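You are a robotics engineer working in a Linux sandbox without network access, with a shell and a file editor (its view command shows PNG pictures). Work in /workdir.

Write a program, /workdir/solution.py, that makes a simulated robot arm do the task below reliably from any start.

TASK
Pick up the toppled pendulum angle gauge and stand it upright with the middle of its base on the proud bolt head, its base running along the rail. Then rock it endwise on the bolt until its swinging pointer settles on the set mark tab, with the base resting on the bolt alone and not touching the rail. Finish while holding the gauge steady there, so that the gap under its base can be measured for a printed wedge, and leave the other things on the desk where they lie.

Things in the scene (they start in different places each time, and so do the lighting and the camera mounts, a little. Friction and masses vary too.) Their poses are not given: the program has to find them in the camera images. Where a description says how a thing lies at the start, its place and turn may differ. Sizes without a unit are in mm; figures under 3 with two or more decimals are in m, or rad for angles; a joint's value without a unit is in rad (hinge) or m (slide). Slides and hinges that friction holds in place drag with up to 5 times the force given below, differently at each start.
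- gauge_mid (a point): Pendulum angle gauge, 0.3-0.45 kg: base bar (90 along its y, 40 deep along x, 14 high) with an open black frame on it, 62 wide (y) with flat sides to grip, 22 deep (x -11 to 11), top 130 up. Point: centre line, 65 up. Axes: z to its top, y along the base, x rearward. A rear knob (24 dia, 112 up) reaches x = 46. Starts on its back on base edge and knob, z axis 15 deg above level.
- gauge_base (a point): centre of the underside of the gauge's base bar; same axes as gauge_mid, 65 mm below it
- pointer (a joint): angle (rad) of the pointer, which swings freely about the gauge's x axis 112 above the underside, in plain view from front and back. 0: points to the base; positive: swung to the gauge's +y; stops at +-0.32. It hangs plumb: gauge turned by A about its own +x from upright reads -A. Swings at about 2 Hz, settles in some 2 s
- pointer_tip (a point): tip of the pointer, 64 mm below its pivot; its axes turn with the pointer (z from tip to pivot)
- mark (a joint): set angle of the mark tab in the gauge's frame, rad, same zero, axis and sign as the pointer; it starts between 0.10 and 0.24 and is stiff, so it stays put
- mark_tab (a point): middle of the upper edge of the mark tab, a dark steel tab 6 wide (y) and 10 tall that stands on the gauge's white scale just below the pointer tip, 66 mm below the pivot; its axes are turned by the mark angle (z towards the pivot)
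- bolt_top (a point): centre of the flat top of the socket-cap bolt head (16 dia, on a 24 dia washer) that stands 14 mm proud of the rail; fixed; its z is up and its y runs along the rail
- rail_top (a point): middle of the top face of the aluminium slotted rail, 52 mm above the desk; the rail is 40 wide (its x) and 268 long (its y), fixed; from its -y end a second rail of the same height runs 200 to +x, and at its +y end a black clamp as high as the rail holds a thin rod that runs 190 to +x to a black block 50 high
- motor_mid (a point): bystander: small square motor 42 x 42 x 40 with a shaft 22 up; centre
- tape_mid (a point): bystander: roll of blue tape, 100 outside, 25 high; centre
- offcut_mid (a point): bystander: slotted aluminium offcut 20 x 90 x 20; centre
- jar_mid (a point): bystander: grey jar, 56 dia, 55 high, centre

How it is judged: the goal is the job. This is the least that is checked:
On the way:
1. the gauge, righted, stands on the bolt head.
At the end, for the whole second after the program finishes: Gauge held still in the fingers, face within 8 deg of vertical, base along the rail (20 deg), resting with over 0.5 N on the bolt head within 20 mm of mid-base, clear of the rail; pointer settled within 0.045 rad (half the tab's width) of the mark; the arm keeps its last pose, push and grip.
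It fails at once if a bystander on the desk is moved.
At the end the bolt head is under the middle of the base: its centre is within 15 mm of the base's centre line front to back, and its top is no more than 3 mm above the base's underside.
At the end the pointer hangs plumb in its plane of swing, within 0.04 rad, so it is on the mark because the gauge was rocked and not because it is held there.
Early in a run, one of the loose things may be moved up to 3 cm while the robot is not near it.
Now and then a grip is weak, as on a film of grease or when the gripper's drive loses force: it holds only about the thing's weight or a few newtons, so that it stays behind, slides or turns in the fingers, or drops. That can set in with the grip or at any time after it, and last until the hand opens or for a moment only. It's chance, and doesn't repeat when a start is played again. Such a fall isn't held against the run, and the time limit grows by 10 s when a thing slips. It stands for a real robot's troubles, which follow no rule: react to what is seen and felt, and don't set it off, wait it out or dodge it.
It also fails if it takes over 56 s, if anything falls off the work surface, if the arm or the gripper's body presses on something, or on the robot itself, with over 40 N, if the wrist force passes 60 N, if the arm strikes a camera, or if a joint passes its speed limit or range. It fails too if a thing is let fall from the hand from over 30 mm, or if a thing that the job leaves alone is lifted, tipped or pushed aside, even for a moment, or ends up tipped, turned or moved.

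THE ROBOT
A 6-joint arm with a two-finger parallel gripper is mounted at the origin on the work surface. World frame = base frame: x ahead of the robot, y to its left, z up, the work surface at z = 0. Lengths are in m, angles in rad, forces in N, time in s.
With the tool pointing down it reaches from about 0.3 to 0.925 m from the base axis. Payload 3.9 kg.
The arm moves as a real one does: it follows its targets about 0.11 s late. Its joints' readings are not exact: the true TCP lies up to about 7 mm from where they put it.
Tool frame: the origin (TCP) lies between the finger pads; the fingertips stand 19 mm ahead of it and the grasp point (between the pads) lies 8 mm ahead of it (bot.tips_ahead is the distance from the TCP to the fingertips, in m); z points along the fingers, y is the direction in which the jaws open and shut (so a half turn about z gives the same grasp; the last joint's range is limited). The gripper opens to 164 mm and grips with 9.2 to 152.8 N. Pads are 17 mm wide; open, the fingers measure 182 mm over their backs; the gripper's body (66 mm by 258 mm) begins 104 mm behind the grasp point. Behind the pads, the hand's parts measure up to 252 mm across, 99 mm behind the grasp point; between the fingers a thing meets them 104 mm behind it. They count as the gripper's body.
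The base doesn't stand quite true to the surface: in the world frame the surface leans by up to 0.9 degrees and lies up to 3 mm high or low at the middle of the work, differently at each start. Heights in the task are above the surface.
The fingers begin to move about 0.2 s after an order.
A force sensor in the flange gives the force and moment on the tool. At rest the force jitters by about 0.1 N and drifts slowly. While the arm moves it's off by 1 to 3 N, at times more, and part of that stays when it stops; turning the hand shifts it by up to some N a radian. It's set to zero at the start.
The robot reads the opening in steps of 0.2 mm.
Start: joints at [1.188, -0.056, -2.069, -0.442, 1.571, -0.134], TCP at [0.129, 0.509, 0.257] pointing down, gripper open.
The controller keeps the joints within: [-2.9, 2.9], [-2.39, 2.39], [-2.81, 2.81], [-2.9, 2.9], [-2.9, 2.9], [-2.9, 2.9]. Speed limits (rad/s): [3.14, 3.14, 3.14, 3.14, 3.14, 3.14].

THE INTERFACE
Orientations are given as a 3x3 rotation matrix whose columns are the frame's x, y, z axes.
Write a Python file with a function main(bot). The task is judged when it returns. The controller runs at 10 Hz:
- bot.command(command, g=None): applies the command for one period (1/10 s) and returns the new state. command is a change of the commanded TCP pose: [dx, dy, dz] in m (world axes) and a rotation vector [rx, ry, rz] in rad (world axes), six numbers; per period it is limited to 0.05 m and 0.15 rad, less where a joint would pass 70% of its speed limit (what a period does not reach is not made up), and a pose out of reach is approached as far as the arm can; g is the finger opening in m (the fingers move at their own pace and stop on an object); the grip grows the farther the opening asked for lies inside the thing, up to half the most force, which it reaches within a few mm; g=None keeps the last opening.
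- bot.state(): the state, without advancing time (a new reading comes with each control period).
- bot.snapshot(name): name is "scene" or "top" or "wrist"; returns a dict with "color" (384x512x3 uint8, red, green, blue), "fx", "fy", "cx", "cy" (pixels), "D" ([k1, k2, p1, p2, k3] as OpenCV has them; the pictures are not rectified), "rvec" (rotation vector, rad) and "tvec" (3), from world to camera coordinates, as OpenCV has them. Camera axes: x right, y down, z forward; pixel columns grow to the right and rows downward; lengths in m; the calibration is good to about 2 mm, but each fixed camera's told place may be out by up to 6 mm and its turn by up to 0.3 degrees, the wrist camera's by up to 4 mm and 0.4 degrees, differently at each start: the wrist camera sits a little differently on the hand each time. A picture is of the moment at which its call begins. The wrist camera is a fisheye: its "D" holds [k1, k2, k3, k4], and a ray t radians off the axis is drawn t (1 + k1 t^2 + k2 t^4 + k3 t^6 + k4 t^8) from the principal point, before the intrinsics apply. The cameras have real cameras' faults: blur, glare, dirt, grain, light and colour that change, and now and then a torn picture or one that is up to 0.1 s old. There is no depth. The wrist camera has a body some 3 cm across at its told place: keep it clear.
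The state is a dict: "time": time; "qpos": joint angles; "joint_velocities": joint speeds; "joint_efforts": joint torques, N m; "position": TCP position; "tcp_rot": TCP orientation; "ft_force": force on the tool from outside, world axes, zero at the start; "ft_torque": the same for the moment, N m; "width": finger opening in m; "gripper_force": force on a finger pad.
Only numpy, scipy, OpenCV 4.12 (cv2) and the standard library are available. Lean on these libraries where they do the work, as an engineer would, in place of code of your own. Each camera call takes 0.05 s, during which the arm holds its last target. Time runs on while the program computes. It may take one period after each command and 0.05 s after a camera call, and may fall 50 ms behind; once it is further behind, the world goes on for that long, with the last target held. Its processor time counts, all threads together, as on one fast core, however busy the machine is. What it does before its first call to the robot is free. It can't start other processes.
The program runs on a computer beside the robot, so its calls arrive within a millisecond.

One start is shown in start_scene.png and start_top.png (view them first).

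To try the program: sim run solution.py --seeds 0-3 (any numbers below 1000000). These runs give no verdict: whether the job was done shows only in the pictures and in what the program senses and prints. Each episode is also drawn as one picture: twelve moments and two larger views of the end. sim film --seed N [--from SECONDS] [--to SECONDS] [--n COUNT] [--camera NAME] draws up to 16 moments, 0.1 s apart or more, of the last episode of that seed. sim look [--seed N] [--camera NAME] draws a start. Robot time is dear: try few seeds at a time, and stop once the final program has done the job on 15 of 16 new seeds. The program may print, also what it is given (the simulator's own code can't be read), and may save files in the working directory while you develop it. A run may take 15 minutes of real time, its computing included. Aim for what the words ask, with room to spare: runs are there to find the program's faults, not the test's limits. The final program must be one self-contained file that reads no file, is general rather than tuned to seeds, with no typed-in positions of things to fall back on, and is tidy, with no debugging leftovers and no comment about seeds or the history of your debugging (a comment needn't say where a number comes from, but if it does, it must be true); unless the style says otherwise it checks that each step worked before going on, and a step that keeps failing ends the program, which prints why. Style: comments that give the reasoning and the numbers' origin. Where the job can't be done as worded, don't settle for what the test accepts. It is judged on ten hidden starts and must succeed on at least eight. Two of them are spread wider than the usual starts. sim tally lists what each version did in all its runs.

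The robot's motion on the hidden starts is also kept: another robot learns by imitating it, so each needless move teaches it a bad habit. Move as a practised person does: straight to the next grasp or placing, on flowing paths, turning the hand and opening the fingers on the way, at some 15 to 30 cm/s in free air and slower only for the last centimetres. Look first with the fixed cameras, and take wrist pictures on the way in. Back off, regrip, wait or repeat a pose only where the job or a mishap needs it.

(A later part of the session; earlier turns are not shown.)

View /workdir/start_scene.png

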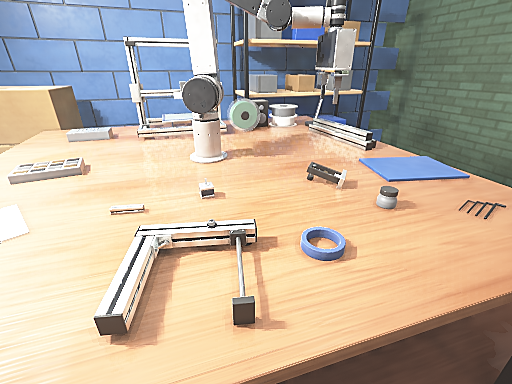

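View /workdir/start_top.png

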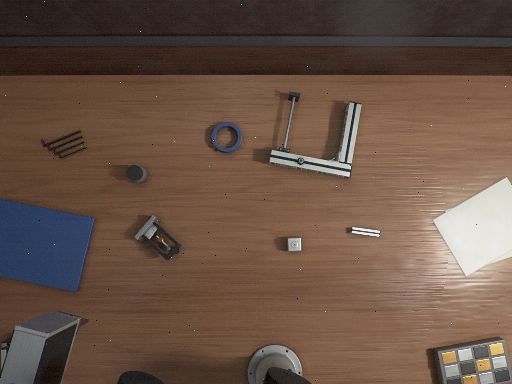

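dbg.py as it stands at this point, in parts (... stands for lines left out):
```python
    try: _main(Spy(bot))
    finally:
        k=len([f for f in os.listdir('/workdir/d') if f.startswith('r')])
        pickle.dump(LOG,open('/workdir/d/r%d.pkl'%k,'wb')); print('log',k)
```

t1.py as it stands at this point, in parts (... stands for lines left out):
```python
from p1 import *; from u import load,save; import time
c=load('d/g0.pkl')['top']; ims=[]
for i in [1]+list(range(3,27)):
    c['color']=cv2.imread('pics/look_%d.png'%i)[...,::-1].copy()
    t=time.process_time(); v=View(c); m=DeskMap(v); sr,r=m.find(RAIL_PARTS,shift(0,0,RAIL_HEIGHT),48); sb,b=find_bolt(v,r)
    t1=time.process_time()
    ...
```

```bash
cd /workdir; cat > solution.py <<'E'
"""Stand the toppled pendulum gauge on the bolt head and rock it until its pointer is on the mark.

The top camera gives rough places of rail, bolt and gauge. One grasp on the frame's sides, with the fingers slanted
towards the base, serves both for the lying and for the upright gauge. Wrist pictures on the way refine the gauge, its
seat in the hand and the rail. The gauge is lowered until the bolt is felt, and rocked on the bolt's rim under force
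control. A grip that weakens or slips is answered by setting the gauge down, or finding it again, and gripping anew.

Poses are 4x4 matrices in m; shapes are written in mm. Sizes that the task does not give were measured in pictures.
"""
from functools import cached_property

import cv2
import numpy as np
from numpy.linalg import inv, norm
from scipy.interpolate import BSpline
from scipy.ndimage import gaussian_filter1d
from scipy.spatial.transform import Rotation

cv2.setNumThreads(1)  # all threads' time is charged, so more of them gain nothing
MM = 1e-3
UP = np.array([0.0, 0.0, 1.0])


class Failed(Exception):
    """The job cannot go on."""


class Mishap(Exception):
    """A step went wrong, but can be tried again."""


# ---------------------------------------------------------------------------------------------------- poses and shapes

def frame(axes="Z", angles=0.0, at=(0, 0, 0)):
    """A pose from intrinsic Euler angles and a position."""
    pose = np.eye(4)
    pose[:3, :3] = Rotation.from_euler(axes, angles).as_matrix()
    pose[:3, 3] = at
    return pose


def shift(x, y, z):
    pose = np.eye(4)
    pose[:3, 3] = x, y, z
    return pose


def apply(pose, points):
    return np.asarray(points) @ pose[:3, :3].T + pose[:3, 3]


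def turned(pose, angle):
    """The pose turned on the spot about the vertical."""
    return shift(*pose[:3, 3]) @ frame("Z", angle) @ shift(*-pose[:3, 3]) @ pose


def angle_between(a, b):
    return norm(cv2.Rodrigues(a[:3, :3].T @ b[:3, :3])[0])


def box(x0, x1, y0, y1, z0, z1):
    return MM * np.array([(x, y, z) for x in (x0, x1) for y in (y0, y1) for z in (z0, z1)], float)


def drum(x0, x1, z, radius):
    """Corners of a cylinder along x."""
    around = np.linspace(0, 2 * np.pi, 12, endpoint=False)
    return MM * np.array([(x, radius * np.cos(a), z + radius * np.sin(a)) for x in (x0, x1) for a in around])


def line(a, b, spacing=4):
    """Samples of a straight edge; each row is a point and the edge's direction there."""
    a, b = np.array(a, float), np.array(b, float)
    count = max(round(norm(b - a) / spacing), 2)
    points = a + np.outer((np.arange(count) + 0.5) / count, b - a)
    return np.hstack([points * MM, np.tile((b - a) / norm(b - a), (count, 1))])


def ring(centre, radius, axis, count):
    """Samples of a circular edge about the given axis (0, 1 or 2)."""
    around = np.linspace(0, 2 * np.pi, count, endpoint=False)[:, None]
    u, v = np.delete(np.eye(3), axis, axis=0)
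    return np.hstack([(centre + radius * (np.cos(around) * u + np.sin(around) * v)) * MM,
                      np.cos(around) * v - np.sin(around) * u])


def box_edges(corners, axes=(0, 1, 2), spacing=4):
    """The edges of a box that run along the given axes."""
    strides = [4 >> axis for axis in axes]
    return [line(corners[i] / MM, corners[i + s] / MM, spacing) for s in strides for i in range(8) if not i & s]


def hidden(points, eye, boxes):
    """Which points lie behind one of the boxes, seen from the eye. The boxes shrink a little to bare their edges."""
    low, high = np.min(boxes, axis=1) + 0.2 * MM, np.max(boxes, axis=1) - 0.2 * MM
    ray = (eye - points)[:, None] + 1e-9
    a, b = (low - points[:, None]) / ray, (high - points[:, None]) / ray
    return (np.maximum(a, b).min(axis=2) > np.maximum(np.minimum(a, b).max(axis=2), 0)).any(axis=1)


# Shades for the top view: (lighter than the desk, greyer than the desk).
DARK, BRIGHT, BRASS = (-1.0, 0.8), (0.7, 1.0), (0.6, -0.3)

# The gauge, in the frame of gauge_base.
BASE, SCALE, BEAM = box(-20, 20, -45, 45, 0, 14), box(-3, 3, -23, 23, 14, 35), box(-11, 11, -23, 23, 121, 130)
POSTS = [box(-11, 11, 23, 31, 14, 130), box(-11, 11, -31, -23, 14, 130)]
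KNOB = drum(28, 46, 112, 12)
GAUGE_SOLIDS = [BASE, SCALE, BEAM, *POSTS]
GAUGE_HULL = [box(-22, 22, -47, 47, -2, 16), box(-13, 13, -33, 33, 14, 132), box(0, 48, -14, 14, 98, 126)]
GAUGE_CORNERS = np.vstack([BASE, *POSTS, KNOB])
GAUGE_PARTS = [(BASE, BRIGHT), (SCALE, BRIGHT), (POSTS[0], DARK), (POSTS[1], DARK), (BEAM, DARK), (KNOB, DARK),
               (drum(-13, -9, 112, 6), BRIGHT), (box(-1, 1, -2.5, 2.5, 48, 108), BRIGHT), (drum(-4, 4, 70, 8), BRASS)]
GAUGE_EDGES = np.vstack(
    box_edges(BASE) + box_edges(box(-11, 11, -31, 31, 14, 130), [2]) + box_edges(box(-11, 11, -23, 23, 14, 121), [2])
    + [line((x, -y, z), (x, y, z)) for x in (-11, 11) for y, z in ((31, 130), (23, 121))]
    + [line((x, y, 14), (x, y + 8, 14)) for x in (-11, 11) for y in (-31, 23)]
    + [line((-11, y, 130), (11, y, 130)) for y in (-31, 31)] + [ring((-13, 0, 112), 6, 0, 12)])
GRIP_POINT = 75 * MM * UP  # just above the bob: from there down, the wrist camera sees past the hand

# Tab and pointer, from the pivot and at angle 0.
PIVOT = 112 * MM * UP
TAB_EDGES = [line((0, y, -67), (0, y, -75), 1) for y in (-3, 3)]
TIP_EDGES = [line((0, y, -54), (0, y, -63), 1) for y in (-1.6, 1.6)]
MARK_ANGLES = np.arange(0.085, 0.256, 0.003)  # the mark lies between 0.10 and 0.24
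POINTER_ANGLES = np.arange(-0.05, 0.33, 0.003)

# The ways the gauge can rest on the desk with its flat sides free to grip.
RESTS = {"back": frame("Y", np.radians(75), (0, 0, 19.3 * MM)),  # on the base's rear edge: 20 sin 75 deg
         "face": frame("Y", np.radians(-94.4), (0, 0, 21 * MM)),  # on base and frame top: 9 mm in 116
         "upright": frame()}

# The rail, in the frame of rail_top; the bolt, from its foot.
RAIL_HEIGHT, BOLT_HEIGHT, BOLT_RADIUS = 52 * MM, 14 * MM, 8 * MM
BLOCK = box(208, 222, 73, 107, -52, -2)
RAIL_SOLIDS = [box(-20, 20, -134, 134, -52, 0), box(20, 228, -130, -90, -52, 0), BLOCK]
RAIL_PARTS = [(box(-20, 20, -130, 130, 0, 0), BRIGHT), (box(24, 224, -130, -90, 0, 0), BRIGHT),
              (box(-4, 4, -130, 130, 1, 1), DARK), (box(24, 224, -114, -106, 1, 1), DARK),
              (box(-20, 20, 130, 134, 1, 1), DARK), (box(-20, 20, -134, -130, 1, 1), DARK)]
RAIL_EDGES = np.vstack(
    [line((x, -130, 0), (x, 130, 0), 8) for x in (-20, -4, 4, 20)]
    + [line((24, y, 0), (224, y, 0), 10) for y in (-130, -114, -106, -90)]
    + [line((40, y, -14), (200, y, -14), 12) for y in (86, 94)]
    + [line((-20, y, 0), (20, y, 0)) for y in (-134, -130, 130, 134)]
    + [line((x, -130, 0), (x, -90, 0)) for x in (224, 228)] + box_edges(BLOCK))
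BOLT_EDGES = np.vstack([ring((0, 0, 14), 8, 2, 16), ring((0, 0, 1), 12, 2, 20)])


# -------------------------------------------------------------------------------------------------------------- vision

class View:
    """One picture with its camera model, and the fitting of edge models to it.

    Edges are scored whichever side is the lighter, since the metal parts go from black to white with the light.
    """

    HAND_ROW = 222  # in the wrist picture, the hand fills the rows below this one

    def __init__(self, shot):
        self.image = shot["color"]
        self.K = np.array([[shot["fx"], 0, shot["cx"]], [0, shot["fy"], shot["cy"]], [0, 0, 1]])
        self.D, self.rvec, self.tvec = (np.asarray(shot[key], float) for key in ("D", "rvec", "tvec"))
        self.on_wrist = len(self.D) == 4
        self.rows = self.HAND_ROW if self.on_wrist else len(self.image)
        self.R = cv2.Rodrigues(self.rvec)[0]
        self.eye = -self.R.T @ self.tvec

    def project(self, points):
        model = cv2.fisheye if self.on_wrist else cv2
        flat = np.ascontiguousarray(points, float).reshape(-1, 1, 3)
        return model.projectPoints(flat, self.rvec, self.tvec, self.K, self.D)[0].reshape(np.shape(points)[:-1] + (2,))

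    def inside(self, pixels):
        return ((pixels > 2) & (pixels < (self.image.shape[1] - 3, self.rows - 2))).all(axis=-1)

    def outline(self, edges, pose):
        """The pixels of edge samples, and the edges' normals in the picture."""
        points = apply(pose, edges[..., :3])
        pixels, ahead = self.project(np.stack([points, points + 0.2 * MM * edges[..., 3:] @ pose[:3, :3].T]))
        normals = (ahead - pixels)[..., ::-1] * [1, -1]
        return pixels, normals / (norm(normals, axis=-1, keepdims=True) + 1e-9)

    @cached_property
    def tensor(self):
        """Colour structure tensor (xx, xy, yy), divided by the local contrast to tame wood grain and glare."""
        image = cv2.GaussianBlur(np.sqrt(self.image[:self.rows].astype(np.float32) + 8), (0, 0), 0.7)
        gx, gy = cv2.Sobel(image, -1, 1, 0, scale=1 / 8), cv2.Sobel(image, -1, 0, 1, scale=1 / 8)
        xx, xy, yy = (cv2.transform(g, np.full((1, 3), 1 / 3)) for g in (gx * gx, gx * gy, gy * gy))
        contrast = (cv2.blur(np.sqrt(xx + yy), (15, 15)) + 0.05) ** 2
        return cv2.merge([xx / contrast, xy / contrast, yy / contrast])

    def strength(self, pixels, normals):
        """How much of an edge with these normals is at these pixels: 0 for none, above 1 for a clear one."""
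        xx, xy, yy = np.moveaxis(cv2.remap(self.tensor, pixels.astype(np.float32), None, cv2.INTER_LINEAR), -1, 0)
        nx, ny = np.moveaxis(normals, -1, 0)
        across = np.maximum(xx * nx * nx + 2 * xy * nx * ny + yy * ny * ny, 0)
        return np.maximum(np.sqrt(across) - np.sqrt(np.maximum(xx + yy - across, 0)), 0)

    def search(self, edges, poses, offsets, shrink):
        """Indices of the pose and the offset whose edges gather the most votes in the shrunk picture."""
        xx, xy, yy = cv2.split(cv2.resize(self.tensor, None, fx=1 / shrink, fy=1 / shrink,
                                          interpolation=cv2.INTER_AREA))
        rows, cols = xx.shape
        votes = np.zeros((8, rows + 1, cols + 1), np.float32)  # 8 directions; the spare row and column are "outside"
        for k, double in enumerate(np.arange(8) * np.pi / 4):
            lined_up = np.maximum((xx - yy) * float(np.cos(double)) + xy * float(2 * np.sin(double)), 0)
            vote = lined_up / (lined_up + 2)
            votes[k, :rows, :cols] = vote - cv2.blur(vote, (9, 9))
        scores = []
        for pose in poses:
            pixels, normals = self.outline(edges, pose)
            slope = (self.project(apply(pose, edges[:, :3]) + MM * np.eye(3)[:, None]) - pixels) / MM
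            col = np.clip((pixels[:, 0] + offsets @ slope[..., 0]) / shrink, -1, cols).astype(np.int32)
            row = np.clip((pixels[:, 1] + offsets @ slope[..., 1]) / shrink, -1, rows).astype(np.int32)
            direction = np.rint(np.arctan2(normals[:, 1], normals[:, 0]) * 8 / np.pi).astype(int) % 8
            scores.append(votes[direction, row, col].sum(axis=1))
        return np.unravel_index(np.argmax(scores), np.shape(scores))

    def fit(self, edges, solids, guess, axes, reach, spread, gauge_in_front=None):
        """Fit a model near the guess. Returns the share of its edges that were found, and its pose.

        reach (how far a grid search goes) and spread (how far the guess may be out) are three shifts along and three
        turns about the frame `axes`.
        """
        local = inv(axes) @ guess

        def moved(change):
            step = shift(*change[:3])
            step[:3, :3] = cv2.Rodrigues(change[3:])[0]
            return axes @ step @ local

        def visible(pose):
            points = apply(pose, edges[:, :3])
            keep = ~hidden(edges[:, :3], apply(inv(pose), self.eye), solids) & ((points - self.eye) @ self.R[2] > 0.05)
            if gauge_in_front is not None:
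                keep &= ~hidden(apply(inv(gauge_in_front), points), apply(inv(gauge_in_front), self.eye), GAUGE_HULL)
            return edges[keep]

        def grid(reaches, step):
            ticks = [np.arange(-round(r / step), round(r / step) + 1) * step for r in reaches]
            return np.stack(np.meshgrid(*ticks), axis=-1).reshape(-1, 3)

        shown = visible(guess)
        if len(shown) < 25:
            return 0.0, guess
        pixel = norm(axes[:3, 3] - self.eye) / self.K[0, 0]
        shrink = int(np.clip(np.ceil(max(reach[:3]) / pixel / 15), 2, 4))  # keeps the grid near 31 steps wide
        offsets, turns = grid(reach[:3], shrink * pixel), grid(reach[3:], 0.06)
        turn, offset = self.search(shown[::2], [moved(np.r_[0, 0, 0, t]) for t in turns],
                                   offsets @ axes[:3, :3].T, shrink)
        change = np.r_[offsets[offset], turns[turn]]
        shown = visible(moved(change))
        if len(shown) < 25:
            return 0.0, guess

        # Gauss-Newton on the distances to the nearest strong edges, within a narrowing band of pixels.
        steps, prior = np.arange(-4, 4.1, 0.5), (2.0 / np.array(spread)) ** 2
        for band in (3, 2, 2, 1.5, 1, 1):
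            pixels, normals = self.outline(shown, moved(change))
            profile = self.strength(pixels[:, None] + steps[:, None] * normals[:, None], normals[:, None])
            peak = np.clip((profile * np.exp(-0.25 * (steps / band) ** 2)).argmax(axis=1), 1, len(steps) - 2)
            a, b, c = (profile[np.arange(len(peak)), peak + k] for k in (-1, 0, 1))
            miss = steps[peak] + np.clip(0.25 * (a - c) / np.minimum(a - 2 * b + c, -1e-3), -0.5, 0.5)
            weight = b * b / (b * b + 1) / (1 + (miss / band) ** 2) * self.inside(pixels)
            nudged = self.project([apply(moved(change + 1e-4 * e), shown[:, :3]) for e in np.eye(6)])
            slope = ((nudged - pixels) * normals).sum(axis=2) / 1e-4
            change += np.linalg.solve(slope * weight @ slope.T + np.diag(prior), slope * weight @ miss - prior * change)
        return weight.sum() / max(self.inside(pixels).sum(), 60), moved(change)

    def sweep(self, edges, gauge, angles):
        """The score (0 to 1) of edges that turn about the gauge's pivot, at each of the angles."""
        turns = Rotation.from_rotvec(np.outer(angles, (1, 0, 0))).as_matrix().transpose(0, 2, 1)
        swung = np.concatenate([edges[:, :3] @ turns + PIVOT, edges[:, 3:] @ turns], axis=2)
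        pixels, normals = self.outline(swung, gauge)
        covered = hidden(swung[..., :3].reshape(-1, 3), apply(inv(gauge), self.eye), GAUGE_SOLIDS)
        strength = self.strength(pixels, normals) * self.inside(pixels) * ~covered.reshape(len(angles), -1)
        return (strength / (strength + 1)).mean(axis=1)

    def mark_scores(self, gauge):
        """Both sides of the tab must show: a post or a shadow has only one."""
        return np.sqrt(np.prod([self.sweep(side, gauge, MARK_ANGLES) for side in TAB_EDGES], axis=0))

    def pointer(self, gauge):
        """The pointer's angle from its tip and the near face of its bob, or None if they do not stand out."""
        bob = ring((4 * np.sign(apply(inv(gauge), self.eye)[0]), 0, -42), 8, 0, 32)
        tip = np.sqrt(np.prod([self.sweep(side, gauge, POINTER_ANGLES) for side in TIP_EDGES], axis=0))
        scores = gaussian_filter1d(tip + 2 * self.sweep(bob, gauge, POINTER_ANGLES), 2)
        return POINTER_ANGLES[scores.argmax()] if scores.max() - np.median(scores) > 0.2 else None


class DeskMap:
    """The top picture laid flat on the desk, as two cues: lighter than the wood around, and greyer than it."""

    CELL = 3 * MM  # about one pixel of the top camera
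    CORNER, SHAPE = np.array([0.15, -0.60]), (250, 400)  # covers the arm's reach in front of its base

    def __init__(self, view):
        self.eye = view.eye
        rows, cols = self.SHAPE
        cells = np.mgrid[:rows // 5, :cols // 5].transpose(1, 2, 0) * 5 + 2
        ground = np.dstack([self.CORNER + self.CELL * cells, np.zeros(cells.shape[:2])])
        pixels = cv2.resize(view.project(ground).astype(np.float32), (cols, rows))
        image = cv2.remap(view.image, pixels, None, cv2.INTER_LINEAR, borderMode=cv2.BORDER_REPLICATE)
        small = cv2.resize(image, None, fx=0.25, fy=0.25, interpolation=cv2.INTER_AREA)
        wood = cv2.resize(cv2.medianBlur(small, 15), (cols, rows))
        image, wood = (np.log(a.astype(np.float32) + 10) for a in (image, wood))
        tint, wood_tint = (cv2.GaussianBlur(a[..., 0] - a[..., 2], (0, 0), 0.7) for a in (image, wood))
        self.cues = np.dstack([np.tanh(2 * (image - wood).mean(axis=2)),
                               np.clip((wood_tint - tint) / np.maximum(wood_tint, 0.2), -0.3, 1)])

    def on_desk(self, points):
        """Where points appear on the desk, seen from the camera."""
        return self.eye[:2] + (points[:, :2] - self.eye[:2]) * self.eye[2] / (self.eye[2] - points[:, 2:])

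    def sketch(self, parts, pose, cell):
        """Paint the parts from the lowest up. Returns the cues, the area they cover and the cell of the origin."""
        placed = sorted(((apply(pose, corners), shade) for corners, shade in parts), key=lambda p: p[0][:, 2].mean())
        flat = [(self.on_desk(corners) - pose[:2, 3]) / cell for corners, _ in placed]
        low = np.floor(np.vstack(flat).min(axis=0)).astype(int) - 2
        size = np.ceil(np.vstack(flat).max(axis=0)).astype(int) + 3 - low
        canvas = np.zeros((3 * size[0], 3 * size[1], 3), np.float32)  # three times finer, for soft edges
        for corners, (_, shade) in zip(flat, placed):
            hull = cv2.convexHull(np.rint(3 * (corners - low) + 1)[:, ::-1].astype(np.int32))
            cv2.fillConvexPoly(canvas, hull, shade + (1,))
        canvas = cv2.resize(canvas, (size[1], size[0]), interpolation=cv2.INTER_AREA)
        return canvas[..., :2].copy(), cv2.dilate(canvas[..., 2], np.ones((3, 3))), -low

    def match(self, parts, pose, anywhere=False):
        """The best normalised correlation and its pose: near the given place, or anywhere at half resolution."""
        cell = self.CELL * (2 if anywhere else 1)
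        template, area, origin = self.sketch(parts, pose, cell)
        corner = self.CORNER + (cell - self.CELL) / 2
        if anywhere:
            cues = cv2.resize(self.cues, None, fx=0.5, fy=0.5, interpolation=cv2.INTER_AREA)
        else:
            first = np.rint((pose[:2, 3] - corner) / cell).astype(int) - origin - 6
            first = np.clip(first, 0, np.subtract(self.SHAPE, area.shape))
            last = first + area.shape + 12
            cues, corner = self.cues[first[0]:last[0], first[1]:last[1]], corner + first * cell
        own = (template ** 2).sum()
        energy = cv2.matchTemplate(cues[..., 0] ** 2 + cues[..., 1] ** 2, area, cv2.TM_CCORR)
        scores = cv2.matchTemplate(cues, template, cv2.TM_CCORR) / np.sqrt(own * (energy + 0.05 * own))
        peak = np.unravel_index(scores.argmax(), scores.shape)
        found = pose.copy()
        found[:2, 3] = corner + (peak + origin) * cell
        return scores[peak], found

    def find(self, parts, rest, headings):
        """Score and pose of a thing that rests as given, at any place and heading."""
        gap = 2 * np.pi / headings
        below = shift(*self.eye[:2], 0)
        rough = [self.match(parts, below @ frame("Z", k * gap) @ rest, anywhere=True) for k in range(headings)]
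        rough.sort(key=lambda m: -m[0])
        _, best = max((self.match(parts, turned(pose, a)) for _, pose in rough[:5] for a in (-gap / 3, 0, gap / 3)),
                      key=lambda m: m[0])
        return max((self.match(parts, turned(best, a)) for a in np.linspace(-gap / 3, gap / 3, 7)), key=lambda m: m[0])

    def clearance(self, gauge):
        """A map of the distance to the nearest thing other than the gauge. Shadows keep the wood's tint."""
        bare = (cv2.medianBlur(self.cues[..., 1].copy(), 3) < 0.5).astype(np.uint8)
        cells = (self.on_desk(apply(gauge, np.vstack(GAUGE_HULL))) - self.CORNER) / self.CELL
        hull = cv2.convexHull(np.rint(cells[:, ::-1]).astype(np.int32))
        cv2.fillConvexPoly(bare, hull, 1)
        cv2.polylines(bare, [hull], True, 1, 3)
        return cv2.distanceTransform(bare, cv2.DIST_L2, 3) * self.CELL


def bolt_along_rail(view, rail):
    """The bolt's y on the rail, where its dark washer cuts into the bright strips beside the slot; None if unclear."""
    along, across = np.arange(-125, 126) * MM, np.array([-10, -8, -6, 6, 8, 10]) * MM
    points = np.stack(np.broadcast_arrays(across[:, None], along, 3 * MM), axis=-1)
    strips = cv2.remap(view.image, view.project(apply(rail, points)).astype(np.float32), None, cv2.INTER_LINEAR)
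    light = np.log(strips.mean(axis=(0, 2)) + 10)
    dip = (gaussian_filter1d(light, 16) - gaussian_filter1d(light, 6))[20:-20]
    return along[20 + dip.argmax()] if dip.max() > 0.04 else None


# ------------------------------------------------------------------------------------------------------------- the arm

# Link lengths, fitted to the arm's own joint and TCP readings. Joints 2 to 4 are parallel.
SHOULDER, UPPER_ARM, FOREARM, SIDE_OFFSET, WRIST, TOOL = 0.2735, 0.423, 0.3556, 0.0704, 0.2226, 0.2862
# Plans stay inside the controller's ranges, and away from a stretched elbow and a straight wrist.
JOINT_LOW = np.array([-2.0, -1.2, -2.68, -2.82, 0.35, -2.83])
JOINT_HIGH = np.array([2.0, 1.9, -0.36, 2.82, 2.80, 2.83])
SLACK = 0.06  # rad of those margins that corrections on the way may use up
FINGERS_DOWN = np.diag([1.0, -1.0, -1.0])


def hand_pose(coords):
    """Tool poses from hand coordinates: x, y, z, heading of the camera side, roll of the jaws, pitch about them."""
    pose = np.tile(np.eye(4), coords.shape[:-1] + (1, 1))
    pose[..., :3, :3] = Rotation.from_euler("ZXY", coords[..., 3:]).as_matrix() @ FINGERS_DOWN
    pose[..., :3, 3] = coords[..., :3]
    return pose


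def hand_coords(pose):
    """The heading is unwound as joint 6 has it, so that a straight blend of two never crosses that joint's stop."""
    heading, roll, pitch = Rotation.from_matrix(pose[:3, :3] @ FINGERS_DOWN).as_euler("ZXY")
    q = joints(pose)
    heading += 2 * np.pi * round((q[0] - q[5] - heading) / (2 * np.pi))
    return np.r_[pose[:3, 3], heading, roll, pitch]


def joints(poses):
    """Inverse kinematics on the branch the arm starts in. A pose out of reach comes out with a straight elbow."""
    centre = poses[..., :3, 3] - TOOL * poses[..., :3, 2]
    radius = np.maximum(np.hypot(centre[..., 0], centre[..., 1]), 2 * SIDE_OFFSET)
    q1 = np.arctan2(centre[..., 1], centre[..., 0]) - np.arcsin(SIDE_OFFSET / radius)
    c, s = np.cos(q1)[..., None], np.sin(q1)[..., None]
    out, side = c * poses[..., 0, :3] + s * poses[..., 1, :3], c * poses[..., 1, :3] - s * poses[..., 0, :3]
    lean = np.arctan2(-poses[..., 2, 2], out[..., 2])
    x = np.sqrt(radius ** 2 - SIDE_OFFSET ** 2) - WRIST * np.sin(lean)
    z = centre[..., 2] - SHOULDER - WRIST * np.cos(lean)
    bend = np.arccos(np.clip((x * x + z * z - UPPER_ARM ** 2 - FOREARM ** 2) / (2 * UPPER_ARM * FOREARM), -1, 1))
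    q2 = np.arctan2(x, z) - np.arctan2(FOREARM * np.sin(bend), UPPER_ARM + FOREARM * np.cos(bend))
    q5, q6 = np.arccos(np.clip(-side[..., 2], -1, 1)), np.arctan2(-side[..., 0], -side[..., 1])
    return np.stack([q1, q2, -bend, lean - q2 - bend, q5, q6], axis=-1)


def joint_room(poses):
    """How far (rad) poses are inside the planning ranges; negative outside, or if joint 4 hangs low over the desk."""
    q = joints(poses)
    height = SHOULDER + UPPER_ARM * np.cos(q[..., 1]) + FOREARM * np.cos(q[..., 1] - q[..., 2])
    return np.minimum(np.minimum(q - JOINT_LOW, JOINT_HIGH - q).min(axis=-1), 4 * (height - 0.15))


def raised(coords, height):
    return coords + [0, 0, height, 0, 0, 0]


class Path:
    """A smooth curve that rounds the given corners (hand coordinates), with a clock along it."""

    # m/s of the TCP; rad/s of the hand and of a joint, below the 1.5 and 2.2 at which the controller drops motion.
    SPEED, TURN_RATE, JOINT_RATE = 0.28, 1.25, 1.6

    def __init__(self, corners, first_speed=SPEED, last_speed=0.06):
        degree = min(2, len(corners) - 1)
        knots = np.r_[[0] * degree, np.linspace(0, 1, len(corners) - degree + 1), [1] * degree]
        self.points = BSpline(knots, np.array(corners), degree)(np.linspace(0, 1, 150))
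        poses, steps = hand_pose(self.points), np.diff(self.points, axis=0)
        lengths, swings = norm(steps[:, :3], axis=1), np.abs(np.diff(joints(poses), axis=0)).max(axis=1)
        gone = np.r_[0, np.cumsum(lengths)]
        self.left = gone[-1] - gone
        speed = np.minimum(self.SPEED, np.minimum(first_speed + 4 * gone, last_speed + 1.6 * self.left))[1:]
        times = np.max([lengths / speed, norm(steps[:, 3:], axis=1) / self.TURN_RATE, swings / self.JOINT_RATE], axis=0)
        self.clock = np.r_[0, np.cumsum(times + 1e-6)]
        room = joint_room(poses)
        self.feasible = room.min() > min(room[0], 0) - SLACK and swings.max() < 1

    def at(self, time):
        """The hand coordinates and the distance left."""
        point = np.array([np.interp(time, self.clock, column) for column in self.points.T])
        return point, np.interp(time, self.clock, self.left)


class Arm:
    """Keeps the commanded pose, steps the robot and follows paths."""

    def __init__(self, bot):
        self.bot = bot
        self.state = bot.state()
        self.target = hand_coords(self.pose)
        self.goal = self.target
        self.forces = [self.state["ft_force"]] * 5

    @property
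    def pose(self):
        pose = shift(*self.state["position"])
        pose[:3, :3] = self.state["tcp_rot"]
        return pose

    @property
    def quiet_force(self):
        """The reading of the last half second. The sensor's zero wanders with motion, so only changes are trusted."""
        return np.median(self.forces[-6:-1], axis=0)

    @property
    def jolt(self):
        return self.forces[-1] - self.quiet_force

    def look(self, camera):
        return View(self.bot.snapshot(camera))

    def step(self, coords=None, opening=None):
        coords = self.target if coords is None else coords
        turn = Rotation.from_matrix(hand_pose(coords)[:3, :3] @ hand_pose(self.target)[:3, :3].T).as_rotvec()
        self.state = self.bot.command(np.r_[coords[:3] - self.target[:3], turn], opening)
        self.target = coords
        self.forces.append(self.state["ft_force"])
        if norm(self.state["position"] - coords[:3]) > 0.07:  # twice the lag at full speed
            raise Failed("the arm does not follow its commands")

    def follow(self, path, opening=None, gate=0.0):
        """Step along the path, yielding the distance left. The caller may move self.goal, and the path shifts with it.

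        Within `gate` of the end, the hand only advances while it is lined up with the goal.
        """
        if not path.feasible:
            raise Mishap("no path within the joints' ranges")
        self.goal = path.points[-1]
        time, pace, left, shifted = 0.0, 0.0, path.left[0], np.zeros(6)
        while True:
            owed = self.goal - path.points[-1] - shifted
            periods = max(norm(owed[:3]) / 0.008, norm(owed[3:]) / 0.02)
            if time >= path.clock[-1] and periods < 1e-3:
                return
            shifted = shifted + owed / max(periods, 1)
            pace = 0.0 if left < gate and periods > 1.5 else min(pace + 0.3, 1.0)
            time += 0.1 * min(pace, 0.3 + np.sqrt(2 * max(path.clock[-1] - time, 0)))  # eases out at the end
            point, left = path.at(time)
            self.step(point + shifted, opening)
            yield left

    def steer(self, pose):
        """Move the goal of the path being followed."""
        if joint_room(pose) < -SLACK:
            raise Mishap("the corrected goal is outside the joints' ranges")
        self.goal = hand_coords(pose)

    def move(self, corners, opening=None):
        for _ in self.follow(Path([self.target, *corners]), opening):
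            pass


class Milestones:
    """Tells when a falling distance has passed the next of some values: the places where pictures are taken."""

    def __init__(self, *distances):
        self.ahead = distances

    def passed(self, left):
        before, self.ahead = self.ahead, [d for d in self.ahead if d < left]
        return len(self.ahead) < len(before)


# ------------------------------------------------------------------------------------------------------------ planning

OPENING = 0.086  # 12 mm to spare on each side of the frame, and hardly wider than the base
SQUEEZE = 0.045  # well inside the 62 mm frame, for the full 76 N
TRAVEL_HEIGHT = 0.175  # of the TCP: the gauge then hangs 0.1 up, and nothing on the desk is higher than 0.066
HOVER = 4 * MM  # the gap at which a placing move ends and feeling for contact begins


def grip_pose(slant, side):
    """The tool in the gauge's frame, its fingers slanted from the gauge's x towards the base."""
    z, x = np.array([np.cos(slant), 0, -np.sin(slant)]), side * np.array([np.sin(slant), 0, np.cos(slant)])
    pose = shift(*(GRIP_POINT - 8 * MM * z))  # the grasp point is 8 mm ahead of the TCP
    pose[:3, :3] = np.column_stack([x, np.cross(z, x), z])
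    return pose


def sees_tab(grip):
    """Whether the wrist camera (at the tool's +x) is on the base's side; on the other, the hand hides tip and tab."""
    return grip[..., 2, 0] < 0


SLANTS = np.radians(np.r_[20:76:5, 105:161:5])  # from the front and from the back
GRIPS = np.array([grip_pose(slant, side) for slant in SLANTS for side in (-1, 1)])
# A slant of 45 deg shares the righting between the hand's lean at the grasp and its lean at the bolt.
GRIP_COSTS = 2 * np.abs(np.arcsin(-GRIPS[:, 2, 2]) - np.pi / 4) + 3 * ~sees_tab(GRIPS)
# The base may run either way along the rail, and at a pinch 0.12 of the allowed 0.35 rad askew.
SKEWS = np.array([0, -0.12, 0.12] * 2)
HEADINGS = np.array([frame("Z", a) for a in SKEWS + np.repeat([0, np.pi], 3)])


def grasp_costs(gauge):
    """The cost of each of GRIPS on a resting gauge. The fingers must point down, so that the hand clears the desk."""
    poses = gauge @ GRIPS
    room = joint_room(poses)
    return np.where((room > 0) & (poses[:, 2, 2] < -0.49), GRIP_COSTS + 5 * np.maximum(0.12 - room, 0), np.inf)


def seat_costs(bolt):
    """The cost of each of HEADINGS (rows) with each of GRIPS (columns) on the bolt, level and fully rocked."""
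    level, rocked = ((bolt @ HEADINGS @ frame("X", angle))[:, None] @ GRIPS for angle in (0, -0.25))
    room = np.minimum(joint_room(level), joint_room(rocked))
    # If the wrist camera cannot read the pointer, the scene camera must, so the hand has to stay on the robot's side.
    readable = sees_tab(GRIPS) | (level[..., 0, 2] > 0)
    costs = 6 * np.abs(SKEWS)[:, None] + 5 * np.maximum(0.12 - room, 0) + 0.4 * np.abs(joints(level)[..., 5])
    return np.where((room > 0) & readable, costs, np.inf)


def grasp_pose(gauge, grip):
    """The tool pose for a grip, drawn back if the fingertips would come within 8 mm of the desk."""
    pose = gauge @ grip
    tips = apply(pose, [(-8.5 * MM, 0, 19 * MM), (8.5 * MM, 0, 19 * MM)])[:, 2].min()
    lack = apply(gauge, GAUGE_CORNERS)[:, 2].min() + 8 * MM - tips
    return pose @ shift(0, 0, min(lack / pose[2, 2], 0))


def approach_path(start, gauge, grip):
    grasp = grasp_pose(gauge, grip)
    end = hand_coords(grasp)
    if sees_tab(grip):  # coming in along the fingers keeps the gauge's face in view
        near, far = (end - np.r_[d * grasp[:3, 2], 0, 0, 0] for d in (0.075, 0.19))
    else:  # the face, and the mark on it, show only from above and before the hand leans over
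        near, far = raised(end, 0.075) * [1, 1, 1, 1, 1, 0.6], raised(end, 0.19) * [1, 1, 1, 1, 1, 0]
    off = apply(inv(grasp), start[:3])
    if norm(off) > 0.12:
        corners = [far, near]
    elif np.abs(start[3:5] - end[3:5]).max() > 0.15 or abs(off[1]) > 0.015:  # near, but not lined up: back out first
        corners = [start - np.r_[0.14 * hand_pose(start)[:3, 2], 0, 0, 0], far, near]
    else:  # a regrip, with the jaws still on either side of the frame
        corners = []
    return Path([start, *corners, end], last_speed=0.05)


def carry_path(start, end):
    """Straight up until clear of the neighbours, across while turning, and straight down."""
    height = max(TRAVEL_HEIGHT, end[2] + 0.06)
    rise = max(min(height - start[2], 0.13), 0.0)
    return Path([start, raised(start, rise / 3), raised(start, rise), raised(end, height - end[2]), raised(end, 0.025),
                 end], first_speed=0.08, last_speed=0.025)


def squared(held):
    """Flat pads hold the gauge's y along the jaws: drop the other two turns, which are only picture noise."""
    jaws = np.array([0, np.sign(held[1, 1]), 0])
    pose = held.copy()
    pose[:3, :3] = Rotation.align_vectors([jaws], [held[:3, 1]])[0].as_matrix() @ held[:3, :3]
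    return pose


# ------------------------------------------------------------------------------------------------------------- the job

class Job:
    """What is known of the scene, and the steps of the job."""

    MATCHED = 0.62  # top view: the gauge scores about 0.8 and the rail 0.9
    SEEN = 0.36  # share of edges found: sharp pictures give 0.45 to 0.6, false or blurred fits up to 0.32
    FIRM = 40.0  # N on a pad, about half a sound grip
    PRESS = 4.5  # N on the bolt: about the gauge's weight, so the pads carry almost nothing
    STIFFNESS = 15e3  # N/m of the arm against the bolt, measured

    def __init__(self, bot):
        self.arm = Arm(bot)
        self.home = self.arm.target
        self.rail = self.bolt_y = self.clearance = None
        self.gauge = None  # its pose while it rests, if known
        self.last_rest = None  # where it was picked up
        self.held = None  # its pose in the tool's frame while it is gripped
        self.seated = None  # the same, as first seen after gripping
        self.mark_scores = np.zeros(len(MARK_ANGLES))
        self.free_force = 0.0  # the vertical force reading just before contact

    def run(self):
        self.survey()
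        for _ in range(6):
            try:
                if self.held is not None:
                    self.recover_grip()
                if self.held is None:
                    self.pick_up()
                self.stand_on_bolt()
                self.rock_to_mark()
                return
            except Mishap as mishap:
                print(f"{self.arm.state['time']:.1f} s: {mishap}")
        raise Failed("too many mishaps")

    @property
    def bolt(self):
        """The frame of bolt_top, taken as level."""
        heading = np.arctan2(self.rail[1, 0], self.rail[0, 0])
        return frame("Z", heading, apply(self.rail, (0, self.bolt_y, BOLT_HEIGHT)))

    # ---- finding things

    def survey(self):
        for _ in range(4):  # a picture may be torn
            view = self.arm.look("top")
            desk = DeskMap(view)
            rail_score, rail = desk.find(RAIL_PARTS, shift(0, 0, RAIL_HEIGHT), 40)
            gauge_score, self.gauge = desk.find(GAUGE_PARTS, RESTS["back"], 24)
            _, self.rail = view.fit(RAIL_EDGES, RAIL_SOLIDS, rail, rail, [0] * 6, [.01, .01, .001, .002, .002, .03])
            self.bolt_y = bolt_along_rail(view, self.rail)
            if min(rail_score, gauge_score) > self.MATCHED and self.bolt_y is not None:
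                self.clearance = desk.clearance(self.gauge)
                return
        raise Failed("the top camera does not show rail, bolt and gauge")

    def find_fallen_gauge(self):
        """The top camera tells where it lies, and a close look with the wrist camera which way up."""
        arm = self.arm
        rise = raised(arm.target, max(TRAVEL_HEIGHT - arm.target[2], 0.05))
        for corners in ([], [rise, self.home]):  # the arm may be hiding it
            if corners:
                arm.move(corners, OPENING)
            desk = DeskMap(arm.look("top"))
            found = sorted((desk.find(GAUGE_PARTS, rest, 24) for rest in RESTS.values()), key=lambda m: -m[0])
            if found[0][0] > (self.MATCHED - 0.1 if corners else self.MATCHED + 0.1):
                break
        else:
            raise Mishap("the gauge is not to be seen from above")
        middle = apply(found[0][1], GRIP_POINT)
        bearing = np.arctan2(middle[1], middle[0])
        lookout = np.r_[middle[:2] * (1 - 0.06 / norm(middle[:2])), TRAVEL_HEIGHT, bearing, 0, 0]
        arm.move([lookout] if corners else [rise, lookout], OPENING)
        arm.step()
        view = arm.look("wrist")
        score, pose = max((self.fit_resting(view, pose, tilt=0.1) for _, pose in found), key=lambda m: m[0])
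        if score < self.SEEN:
            raise Mishap("the gauge does not lie in a way that can be recognised")
        self.gauge = pose

    @staticmethod
    def fit_resting(view, guess, tilt=0.01):
        """The search covers a 30 mm push of the gauge as well as the cameras' and the arm's errors."""
        return view.fit(GAUGE_EDGES, GAUGE_SOLIDS, guess, shift(*apply(guess, GRIP_POINT)),
                        [.042, .042, 0, 0, 0, .12], [.03, .03, .006, tilt, tilt, .2])

    def see_resting(self):
        view = self.arm.look("wrist")
        score, pose = self.fit_resting(view, self.gauge)
        if score > self.SEEN:
            self.gauge = pose
            self.mark_scores += view.mark_scores(pose)
        return score > self.SEEN

    def see_held(self, view):
        """Update the gauge's seat in the hand. Returns its pose as this picture has it, or None if it is unclear."""
        tool = self.arm.pose
        model = GAUGE_EDGES, GAUGE_SOLIDS, tool @ self.held, tool @ shift(0, 0, 8 * MM)
        # Sideways only the camera's mounting error counts; between the pads the gauge can slide and pivot.
        score, pose = view.fit(*model, [.007, .005, .007, 0, .06, 0], [.005, .004, .005, .006, .03, .006])
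        if score < self.SEEN + 0.06:
            wide = view.fit(*model, [.036, 0, .036, 0, .42, 0], [.03, .004, .03, .006, .4, .006])
            if wide[0] > score + 0.05:
                score, pose = wide
        if score < self.SEEN:
            return None
        self.held = squared(inv(tool) @ pose)
        if self.seated is None:
            self.seated = self.held
        return pose

    def see_rail(self, view):
        edges = np.vstack([RAIL_EDGES, BOLT_EDGES + [0, self.bolt_y, 0, 0, 0, 0]])
        score, pose = view.fit(edges, RAIL_SOLIDS, self.rail, self.bolt, [.021, .021, 0, 0, 0, 0],
                               [.015, .015, .01, .008, .008, .02], gauge_in_front=self.arm.pose @ self.held)
        return pose if score > self.SEEN - 0.06 else None  # glare wipes out more of the bright rail's edges

    # ---- watching the grip

    @property
    def gripped(self):
        return 0.058 < self.arm.state["width"] < 0.067  # the frame is 62 mm wide

    @property
    def firm(self):
        return self.arm.state["gripper_force"] > self.FIRM

    @property
    def slid(self):
        return self.seated is not None and (norm(self.held[:3, 3] - self.seated[:3, 3]) > 0.01
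                                            or angle_between(self.held, self.seated) > 0.15)

    def check_held(self):
        if not self.gripped:
            raise Mishap("the gauge has left the fingers")

    def recover_grip(self):
        """After a mishap with the gauge in hand: go on if the grip is sound, else set it down or give it up as lost."""
        self.arm.step()
        if self.gripped:
            self.see_held(self.arm.look("wrist"))
        if not self.gripped:
            stayed = norm(self.arm.state["position"] - apply(self.last_rest, GRIP_POINT)) < 0.11
            self.gauge, self.held = self.last_rest if stayed else None, None
        elif self.slid or not self.firm or self.best_heading() is None:
            self.set_down()

    # ---- picking up and setting down

    def choose_grip(self):
        """The cheapest grip that can be taken now and brought to the bolt, or None."""
        costs = grasp_costs(self.gauge) + seat_costs(self.bolt)
        for index in np.argsort(costs, axis=None)[:12]:
            heading, grip = np.unravel_index(index, costs.shape)
            if np.isfinite(costs[heading, grip]):
                approach = approach_path(self.arm.target, self.gauge, GRIPS[grip])
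                seat = hand_coords(self.bolt @ HEADINGS[heading] @ GRIPS[grip])
                if approach.feasible and carry_path(approach.points[-1], seat).feasible:
                    return GRIPS[grip]
        return None

    def pick_up(self):
        if self.gauge is None:
            self.find_fallen_gauge()
        for _ in range(2):
            grip = self.choose_grip()
            if grip is not None:
                return self.grasp(grip)
            print("no single grip reaches both gauge and bolt: moving the gauge on the desk first")
            costs = grasp_costs(self.gauge)
            if not np.isfinite(costs.min()):
                break
            self.grasp(GRIPS[costs.argmin()])
            self.set_down(elsewhere=True)
        raise Failed("the gauge lies where the hand cannot get a useful grip on it")

    def open_hand(self):
        for _ in range(12):
            if self.arm.state["width"] > OPENING - 0.008:
                return
            self.arm.step(opening=OPENING)
        raise Failed("the fingers do not open")

    def grasp(self, grip):
        arm = self.arm
        path = approach_path(arm.target, self.gauge, grip)
        if path.left[0] < 0.15:
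            self.open_hand()
        looks, seen = Milestones(0.17, 0.125, 0.085, 0.05), False
        for left in arm.follow(path, OPENING, gate=0.08):
            if looks.passed(left):
                # The gauge may be pushed until the hand is close, so only a close look clears the way in.
                seen = (self.see_resting() and left < 0.1) or seen
                for _ in range(3):
                    if not seen and not looks.ahead:
                        arm.step()
                        seen = self.see_resting()
                if not seen and not looks.ahead:
                    self.gauge = None
                    raise Mishap("the gauge is not where it was expected")
                arm.steer(grasp_pose(self.gauge, grip))
            if left < 0.06 and norm(arm.jolt) > 10:  # motion alone gives up to some 5 N
                arm.move([raised(arm.target, 0.06)])
                raise Mishap("a finger met something on the way in")
        for _ in range(8):  # 0.2 s of delay and 0.2 s of travel, twice over
            arm.step(opening=SQUEEZE)
            if self.firm:
                break
        if not (self.gripped and self.firm):
            self.open_hand()
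            raise Mishap("the fingers did not get a firm grip")
        # Closing centres the gauge between the pads.
        self.last_rest, self.seated = self.gauge, None
        self.held = squared(inv(arm.pose) @ self.gauge)
        self.held[1, 3] = 0

    def choose_rest(self, elsewhere):
        """A free place near the hand where the gauge can be set down and gripped again for the bolt."""
        now = self.arm.pose @ self.held
        here = apply(now, GRIP_POINT)
        above = norm((here - apply(self.last_rest, GRIP_POINT))[:2]) < 0.015
        if above and not elsewhere:
            return self.last_rest
        desk_level = apply(self.last_rest, GAUGE_CORNERS)[:, 2].min()
        heading = np.arctan2(-now[0, 1], now[1, 1])
        seats = seat_costs(self.bolt).min(axis=0)
        places = here[:2] + 0.025 * np.mgrid[-10:11, -10:11].reshape(2, -1).T
        places = places[(np.abs(norm(places, axis=1) - 0.56) < 0.18) & (places[:, 0] > 0.3) & (places[:, 0] < 0.72)]
        options = []
        for rest in RESTS["back"], RESTS["upright"]:
            for turn in np.arange(-1.5, 1.6, 0.25):
                pose = frame("Z", heading + turn) @ rest
                pose[:3, 3] += np.r_[-apply(pose, GRIP_POINT)[:2], desk_level]
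                # 45 mm around the gauge's corners leaves room for the fingers and for a neighbour that was pushed.
                corners = places[:, None] + apply(pose, np.vstack([GAUGE_CORNERS[:24], GRIP_POINT]))[:, :2]
                cells = np.clip((corners - DeskMap.CORNER) / DeskMap.CELL, 0, np.subtract(DeskMap.SHAPE, 1)).astype(int)
                free = self.clearance[cells[..., 0], cells[..., 1]].min(axis=1) > 0.045
                tools = np.tile(pose @ inv(self.held), (len(places), 1, 1))
                tools[:, :2, 3] += places
                usable = free & (joint_room(tools) > 0.05) & (tools[:, 2, 2] < -0.49)
                turning = angle_between(now, pose) / Path.TURN_RATE
                options += [(norm(p - here[:2]) / Path.SPEED + turning, p, pose) for p in places[usable]]
        for _, place, pose in sorted(options, key=lambda o: o[0])[:600]:
            pose = shift(*place, 0) @ pose
            if ((grasp_costs(pose) + seats).min() < 2.5  # a grip that sees the tab, with room in the joints
                    and carry_path(self.arm.target, hand_coords(pose @ inv(self.held))).feasible):
                return pose
        raise Failed("no free place to set the gauge down")

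    def set_down(self, elsewhere=False):
        arm = self.arm
        rest = self.choose_rest(elsewhere)

        def hover():
            return shift(0, 0, HOVER) @ rest @ inv(self.held)

        end = hand_coords(hover())
        if rest is self.last_rest:
            path = Path([arm.target, end], last_speed=0.025)
        else:
            path = carry_path(arm.target, end)
        looks = Milestones(0.1, 0.06, 0.035, 0.015)
        for left in arm.follow(path):
            if not self.gripped and rest is self.last_rest:
                break
            self.check_held()
            if left < 0.04 and arm.jolt[2] > 6:
                break
            if looks.passed(left) and self.see_held(arm.look("wrist")) is not None:
                arm.steer(hover())
        if self.gripped:
            self.feel_for_contact(must_touch=False)
        self.gauge, self.held = rest, None
        self.open_hand()

    def feel_for_contact(self, must_touch=True):
        """Creep down until the force jumps. Steps of 0.5 mm keep the overshoot to some 10 N."""
        arm = self.arm
        for _ in range(32 if must_touch else 14):
            if arm.jolt[2] > 2.5:
                self.free_force = arm.quiet_force[2]
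                return
            arm.step(raised(arm.target, -0.5 * MM))
            self.check_held()
        if must_touch:
            raise Mishap("no contact where the bolt head should be")

    # ---- on the bolt

    def best_heading(self):
        """The best of HEADINGS for the gauge as it sits in the hand, or None if the bolt is out of reach that way."""
        grip = inv(self.held)
        costs = seat_costs(self.bolt)[:, np.argmin(norm(GRIPS[:, :3, :3] - grip[:3, :3], axis=(1, 2)))]
        for index in np.argsort(costs):
            room = joint_room(np.array([self.bolt @ HEADINGS[index] @ frame("X", a) @ grip for a in (0, -0.25)]))
            if room.min() > -SLACK / 2:
                return HEADINGS[index]
        return None

    def stand_on_bolt(self):
        """Carry the gauge over, righting it on the way, and lower it onto the bolt.

        Gauge and rail are measured in the same pictures, so the errors of camera mount and joint readings cancel.
        """
        arm = self.arm
        heading = self.best_heading()
        if heading is None:
            raise Mishap("the bolt is out of reach with this grip")

        def hover():
            return shift(0, 0, HOVER) @ self.bolt @ heading @ inv(self.held)

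        def look(left):
            view = arm.look("wrist")
            gauge = self.see_held(view)
            if gauge is not None and sees_tab(inv(self.held)):
                self.mark_scores += view.mark_scores(gauge)
            rail = self.see_rail(view) if left < 0.12 else None
            if rail is not None:  # the median of the latest three outvotes a picture that was stale
                sightings.append(apply(rail, (0, self.bolt_y, BOLT_HEIGHT)))
                self.rail = shift(*(np.median(sightings[-3:], axis=0) - sightings[-1])) @ rail
            arm.steer(hover())

        path = carry_path(arm.target, hand_coords(hover()))
        length = path.left[0]
        looks, sightings = Milestones(length - 0.02, 0.6 * length, 0.11, 0.07, 0.04, 0.018), []
        for left in arm.follow(path, gate=0.02):
            self.check_held()
            if left < 0.04 and arm.jolt[2] > 6:
                break
            if looks.passed(left) or (left < 0.1 and not self.firm):
                look(left)
            # Over the bolt, the bolt itself is the nearest support for a gauge that is slipping.
            if left > 0.1 and (self.slid or not self.firm):
                raise Mishap("the gauge is slipping" if self.slid else "the grip has gone weak")
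            for _ in range(3):
                if not sightings and not looks.ahead:
                    arm.step()
                    look(left)
            if not sightings and not looks.ahead:
                raise Mishap("the rail is not to be seen from the hand")
        self.feel_for_contact()
        # The rail top is 14 mm lower than the bolt head.
        if abs((arm.pose @ self.held)[2, 3] - self.bolt[2, 3]) > 0.009:
            raise Mishap("the base did not land at the height of the bolt head")

    @property
    def pressing(self):
        return self.arm.state["ft_force"][2] - self.free_force

    def bear(self, coords):
        """One step towards the coordinates, with the height trimmed to keep the push on the bolt.

        The force answers two periods late, so a step takes back only a third of the error.
        """
        error = self.pressing - self.PRESS
        trim = np.clip(error / self.STIFFNESS / 3, -0.3 * MM, 0.6 * MM) if abs(error) > 0.8 else 0.0
        self.arm.step(raised(coords, trim))
        self.check_held()

    def rock(self, angle):
        """Lower the base's +y end by the angle, which swings the pointer to +y. The pivot is the bolt's rim."""
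        # The pendulum's period is 0.5 s, and a smooth move of two periods or more hardly sets it swinging.
        steps = 12 if abs(angle) > 0.06 else 5
        rim = apply(inv(hand_pose(self.arm.target) @ self.held), self.bolt[:3, 3])[1] + BOLT_RADIUS
        pivot = self.held @ shift(0, rim, 0)
        for part in np.diff(1 - np.cos(np.linspace(0, np.pi, steps + 1))) / 2:
            self.bear(hand_coords(hand_pose(self.arm.target) @ pivot @ frame("X", -angle * part) @ inv(pivot)))

    def read_pointer(self):
        """The pointer's angle or None, from the wrist camera if it sees the tip and else from the scene camera."""
        if sees_tab(inv(self.held)):
            view = self.arm.look("wrist")
            gauge = self.see_held(view)
        else:
            view, guess = self.arm.look("scene"), self.arm.pose @ self.held
            score, gauge = view.fit(GAUGE_EDGES, GAUGE_SOLIDS, guess, guess @ shift(*GRIP_POINT),
                                    [0, .018, .018, 0, 0, 0], [.008, .015, .015, .015, .02, .02])
            gauge = gauge if score > self.SEEN - 0.06 else None
        return None if gauge is None else view.pointer(gauge)

    def watch_pointer(self):
        """Hold the gauge until four readings, which span a whole swing, agree. Returns their mean, or None."""
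        readings = []
        for _ in range(20):
            self.bear(self.arm.target)
            reading = self.read_pointer()
            if reading is not None:
                readings.append(reading)
            if len(readings) >= 4 and np.ptp(readings[-4:]) < 0.025:
                return np.mean(readings[-4:])
        return np.median(readings[-8:]) if len(readings) >= 8 else None

    def rock_to_mark(self):
        arm = self.arm
        if self.mark_scores.max() < 0.3:  # one clear picture of the tab gives about 0.5
            raise Failed("the mark tab was not seen")
        mark = MARK_ANGLES[gaussian_filter1d(self.mark_scores, 1.5).argmax()]
        for _ in range(3):  # let it stand on the bolt while the push of the landing is eased
            self.bear(arm.target)
        self.rock(mark + np.arcsin((hand_pose(arm.target) @ self.held)[2, 1]))

        # The base's lean and the joint readings leave up to some 0.02 rad, which only the pointer shows.
        allowed = 0.015 if sees_tab(inv(self.held)) else 0.022  # the scene camera's pixels are three times coarser
        for _ in range(4):
            pointer = self.watch_pointer()
            if pointer is None:
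                raise Failed("the gauge is rocked by the mark's angle, but the pointer cannot be read to confirm it")
            if abs(mark - pointer) < allowed:
                break
            self.rock(np.clip(mark - pointer, -0.05, 0.05))
        else:
            raise Failed("the pointer does not settle on the mark")

        for _ in range(15):
            if all(abs(force[2] - self.free_force - self.PRESS) < 1.5 for force in arm.forces[-3:]):
                break
            self.bear(arm.target)
        else:
            raise Mishap("the push on the bolt does not steady")
        # With the bolt within 8 mm of mid-base, the low end clears the rail by 3 mm even at the largest mark.
        gauge = arm.pose @ self.held
        off = apply(inv(gauge), self.bolt[:3, 3])
        if np.abs(off[:2]).max() > 0.008 or off[2] > 0.006 or abs(gauge[2, 0]) > np.radians(5):
            raise Mishap("the gauge has shifted on the bolt")
        print(f"done: mark {mark:.3f} rad, pointer {pointer:.3f} rad, {self.pressing:.1f} N on the bolt, "
              f"bolt at ({off[0] / MM:.1f}, {off[1] / MM:.1f}) mm from mid-base")


def main(bot):
    try:
        Job(bot).run()
    except Failed as failure:
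        print("stopped:", failure)
E
cat > dbg.py <<'E'


import pickle, os
LOG=dict(states=[],shots=[],notes=[],ptr=[],marks=[])
def _now(): return LOG['states'][-1]['time'] if LOG['states'] else 0
_fit=View.fit
def fit(s,edges,*a,**k):
    q,P=_fit(s,edges,*a,**k); LOG['notes'].append(('gauge' if edges is GAUGE_EDGES else 'rail',q,P,len(LOG['shots'])-1,_now())); return q,P
View.fit=fit
_p=View.pointer
def ptr(s,g):
    r=_p(s,g); LOG['ptr'].append((_now(),r,len(LOG['shots'])-1,g)); return r
View.pointer=ptr
_m=View.mark_scores
def ms(s,g):
    r=_m(s,g); LOG['marks'].append((_now(),r,len(LOG['shots'])-1,g)); return r
View.mark_scores=ms
for _n in ('grasp','set_down','stand_on_bolt','feel_for_contact','rock','watch_pointer','find_fallen_gauge'):
    def _w(f,n):
        def g(s,*a,**k):
            x=''
            if n=='grasp': x='slant %.0f low %d'%(np.degrees(np.arctan2(-a[0][2,2],a[0][0,2])),sees_tab(a[0]))
            if n=='rock': x='%.3f, contact dz %.1f'%(a[0],1e3*((s.arm.pose@s.held)[2,3]-s.bolt[2,3]))
            LOG.setdefault('ev',[]).append('%.1f %s %s'%(_now(),n,x)); return f(s,*a,**k)
        return g
    setattr(Job,_n,_w(getattr(Job,_n),_n))
class Spy:
    def __init__(s,b): s.b=b
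    def state(s): return s.b.state()
    def command(s,c,g=None):
        st=s.b.command(c,g); LOG['states'].append(dict(st,cmd=c,g=g)); return st
    def snapshot(s,n):
        o=s.b.snapshot(n); LOG['shots'].append((n,o,LOG['states'][-1] if LOG['states'] else None)); return o
_main=main
def main(bot):
    try: _main(Spy(bot))
    finally:
        k=0
        while True:
            try: f=open('/workdir/d/r%d.pkl'%k,'xb'); break
            except FileExistsError: k+=1
        pickle.dump(LOG,f); f.close(); print('log',k,' | '.join(LOG.get('ev',[])))
        print('q',' '.join('%s%.0f'%(n[0][0],100*n[1]) for n in LOG['notes']))
        print('marks',' '.join('%.3f(%.0f)'%(MARK_ANGLES[m[1].argmax()],100*m[1].max()) for m in LOG['marks']))
        print('ptr',' '.join('-' if p[1] is None else '%.3f'%p[1] for p in LOG['ptr']))
E
cat > show.py <<'E'
import sys, solution as L; from solution import *; from u import *
D=load('d/r%s.pkl'%sys.argv[1]); sel=eval(sys.argv[2]) if len(sys.argv)>2 else slice(None); ims=[]
N=D['notes']
for kind,q,P,i,a in (N[sel] if isinstance(sel,slice) else [N[k] for k in sel]):
    v=View(D['shots'][i][1])
    it=(RAIL_EDGES,RAIL_SOLIDS) if kind=='rail' else (GAUGE_EDGES,GAUGE_SOLIDS)
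    im=overlay(L,v,[it+(P,(0,255,0))],S=2 if kind=='rail' else 4,size=400); cv2.putText(im,'%s %d %.2f t%.1f'%(kind,i,q,a),(3,15),0,.5,(255,0,255),2); ims.append(im)
save('m',grid(ims,4))
E
cat > tl.py <<'E'
import sys; from u import *
np.set_printoptions(precision=3,suppress=True,linewidth=200)
D=load('d/r%s.pkl'%sys.argv[1])
for s in D['states']:
    if float(sys.argv[2])<=s['time']<=float(sys.argv[3]): print('%.2f'%s['time'],(s['position']*1e3).round(1),(np.array(s['cmd'][:3])*1e3).round(2),s['ft_force'].round(1),round(s['width'],4),round(s['gripper_force'],1))
E
cat > offl.py <<'E'
from solution import *; from u import load; import time
class B:
    def __init__(s,g): s.g=g
    def state(s): return s.g['state']
    def snapshot(s,n): return s.g[n]
g=load('d/g0.pkl')
for i in [1]+list(range(3,27)):
    g['top']['color']=cv2.imread('pics/look_%d.png'%i)[...,::-1].copy()
    t=time.process_time(); j=Job(B(g)); j.survey(); gr=j.choose_grip()
    print(1 if i==1 else i-1,j.bolt[:2,3].round(2),None if gr is None else (np.degrees(np.arctan2(-gr[2,2],gr[0,2])).round(),sees_tab(gr)),round(time.process_time()-t,2))
E
python3 offl.py
```

```text
1 [ 0.48 -0.09] (np.float64(45.0), np.True_) 0.36
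2 [ 0.6  -0.17] (np.float64(45.0), np.True_) 0.32
3 [ 0.65 -0.14] (np.float64(45.0), np.True_) 0.28
4 [ 0.52 -0.09] (np.float64(45.0), np.True_) 0.28
5 [ 0.53 -0.24] (np.float64(45.0), np.True_) 0.38
6 [ 0.53 -0.06] (np.float64(45.0), np.True_) 0.51
7 [ 0.64 -0.05] (np.float64(45.0), np.True_) 0.46
8 [ 0.58 -0.06] (np.float64(45.0), np.True_) 0.39
9 [ 0.52 -0.04] (np.float64(45.0), np.True_) 0.37
10 [ 0.66 -0.26] (np.float64(45.0), np.True_) 0.29
11 [ 0.54 -0.24] (np.float64(45.0), np.True_) 0.33
12 [ 0.61 -0.16] None 0.37
13 [ 0.66 -0.04] (np.float64(45.0), np.True_) 0.36
14 [ 0.63 -0.07] (np.float64(45.0), np.True_) 0.34
15 [ 0.62 -0.27] (np.float64(50.0), np.True_) 0.45
16 [ 0.64 -0.27] (np.float64(50.0), np.True_) 0.42
17 [ 0.62 -0.26] None 0.36
18 [ 0.58 -0.18] (np.float64(45.0), np.True_) 0.37
19 [ 0.59 -0.15] (np.float64(45.0), np.True_) 0.49
20 [ 0.58 -0.22] (np.float64(45.0), np.True_) 0.47
21 [ 0.57 -0.05] (np.float64(45.0), np.False_) 0.3
22 [ 0.6  -0.22] (np.float64(45.0), np.True_) 0.26
23 [ 0.68 -0.14] (np.float64(50.0), np.True_) 0.27
24 [ 0.52 -0.21] (np.float64(45.0), np.True_) 0.36
25 [ 0.52 -0.3 ] (np.float64(45.0), np.True_) 0.37
```

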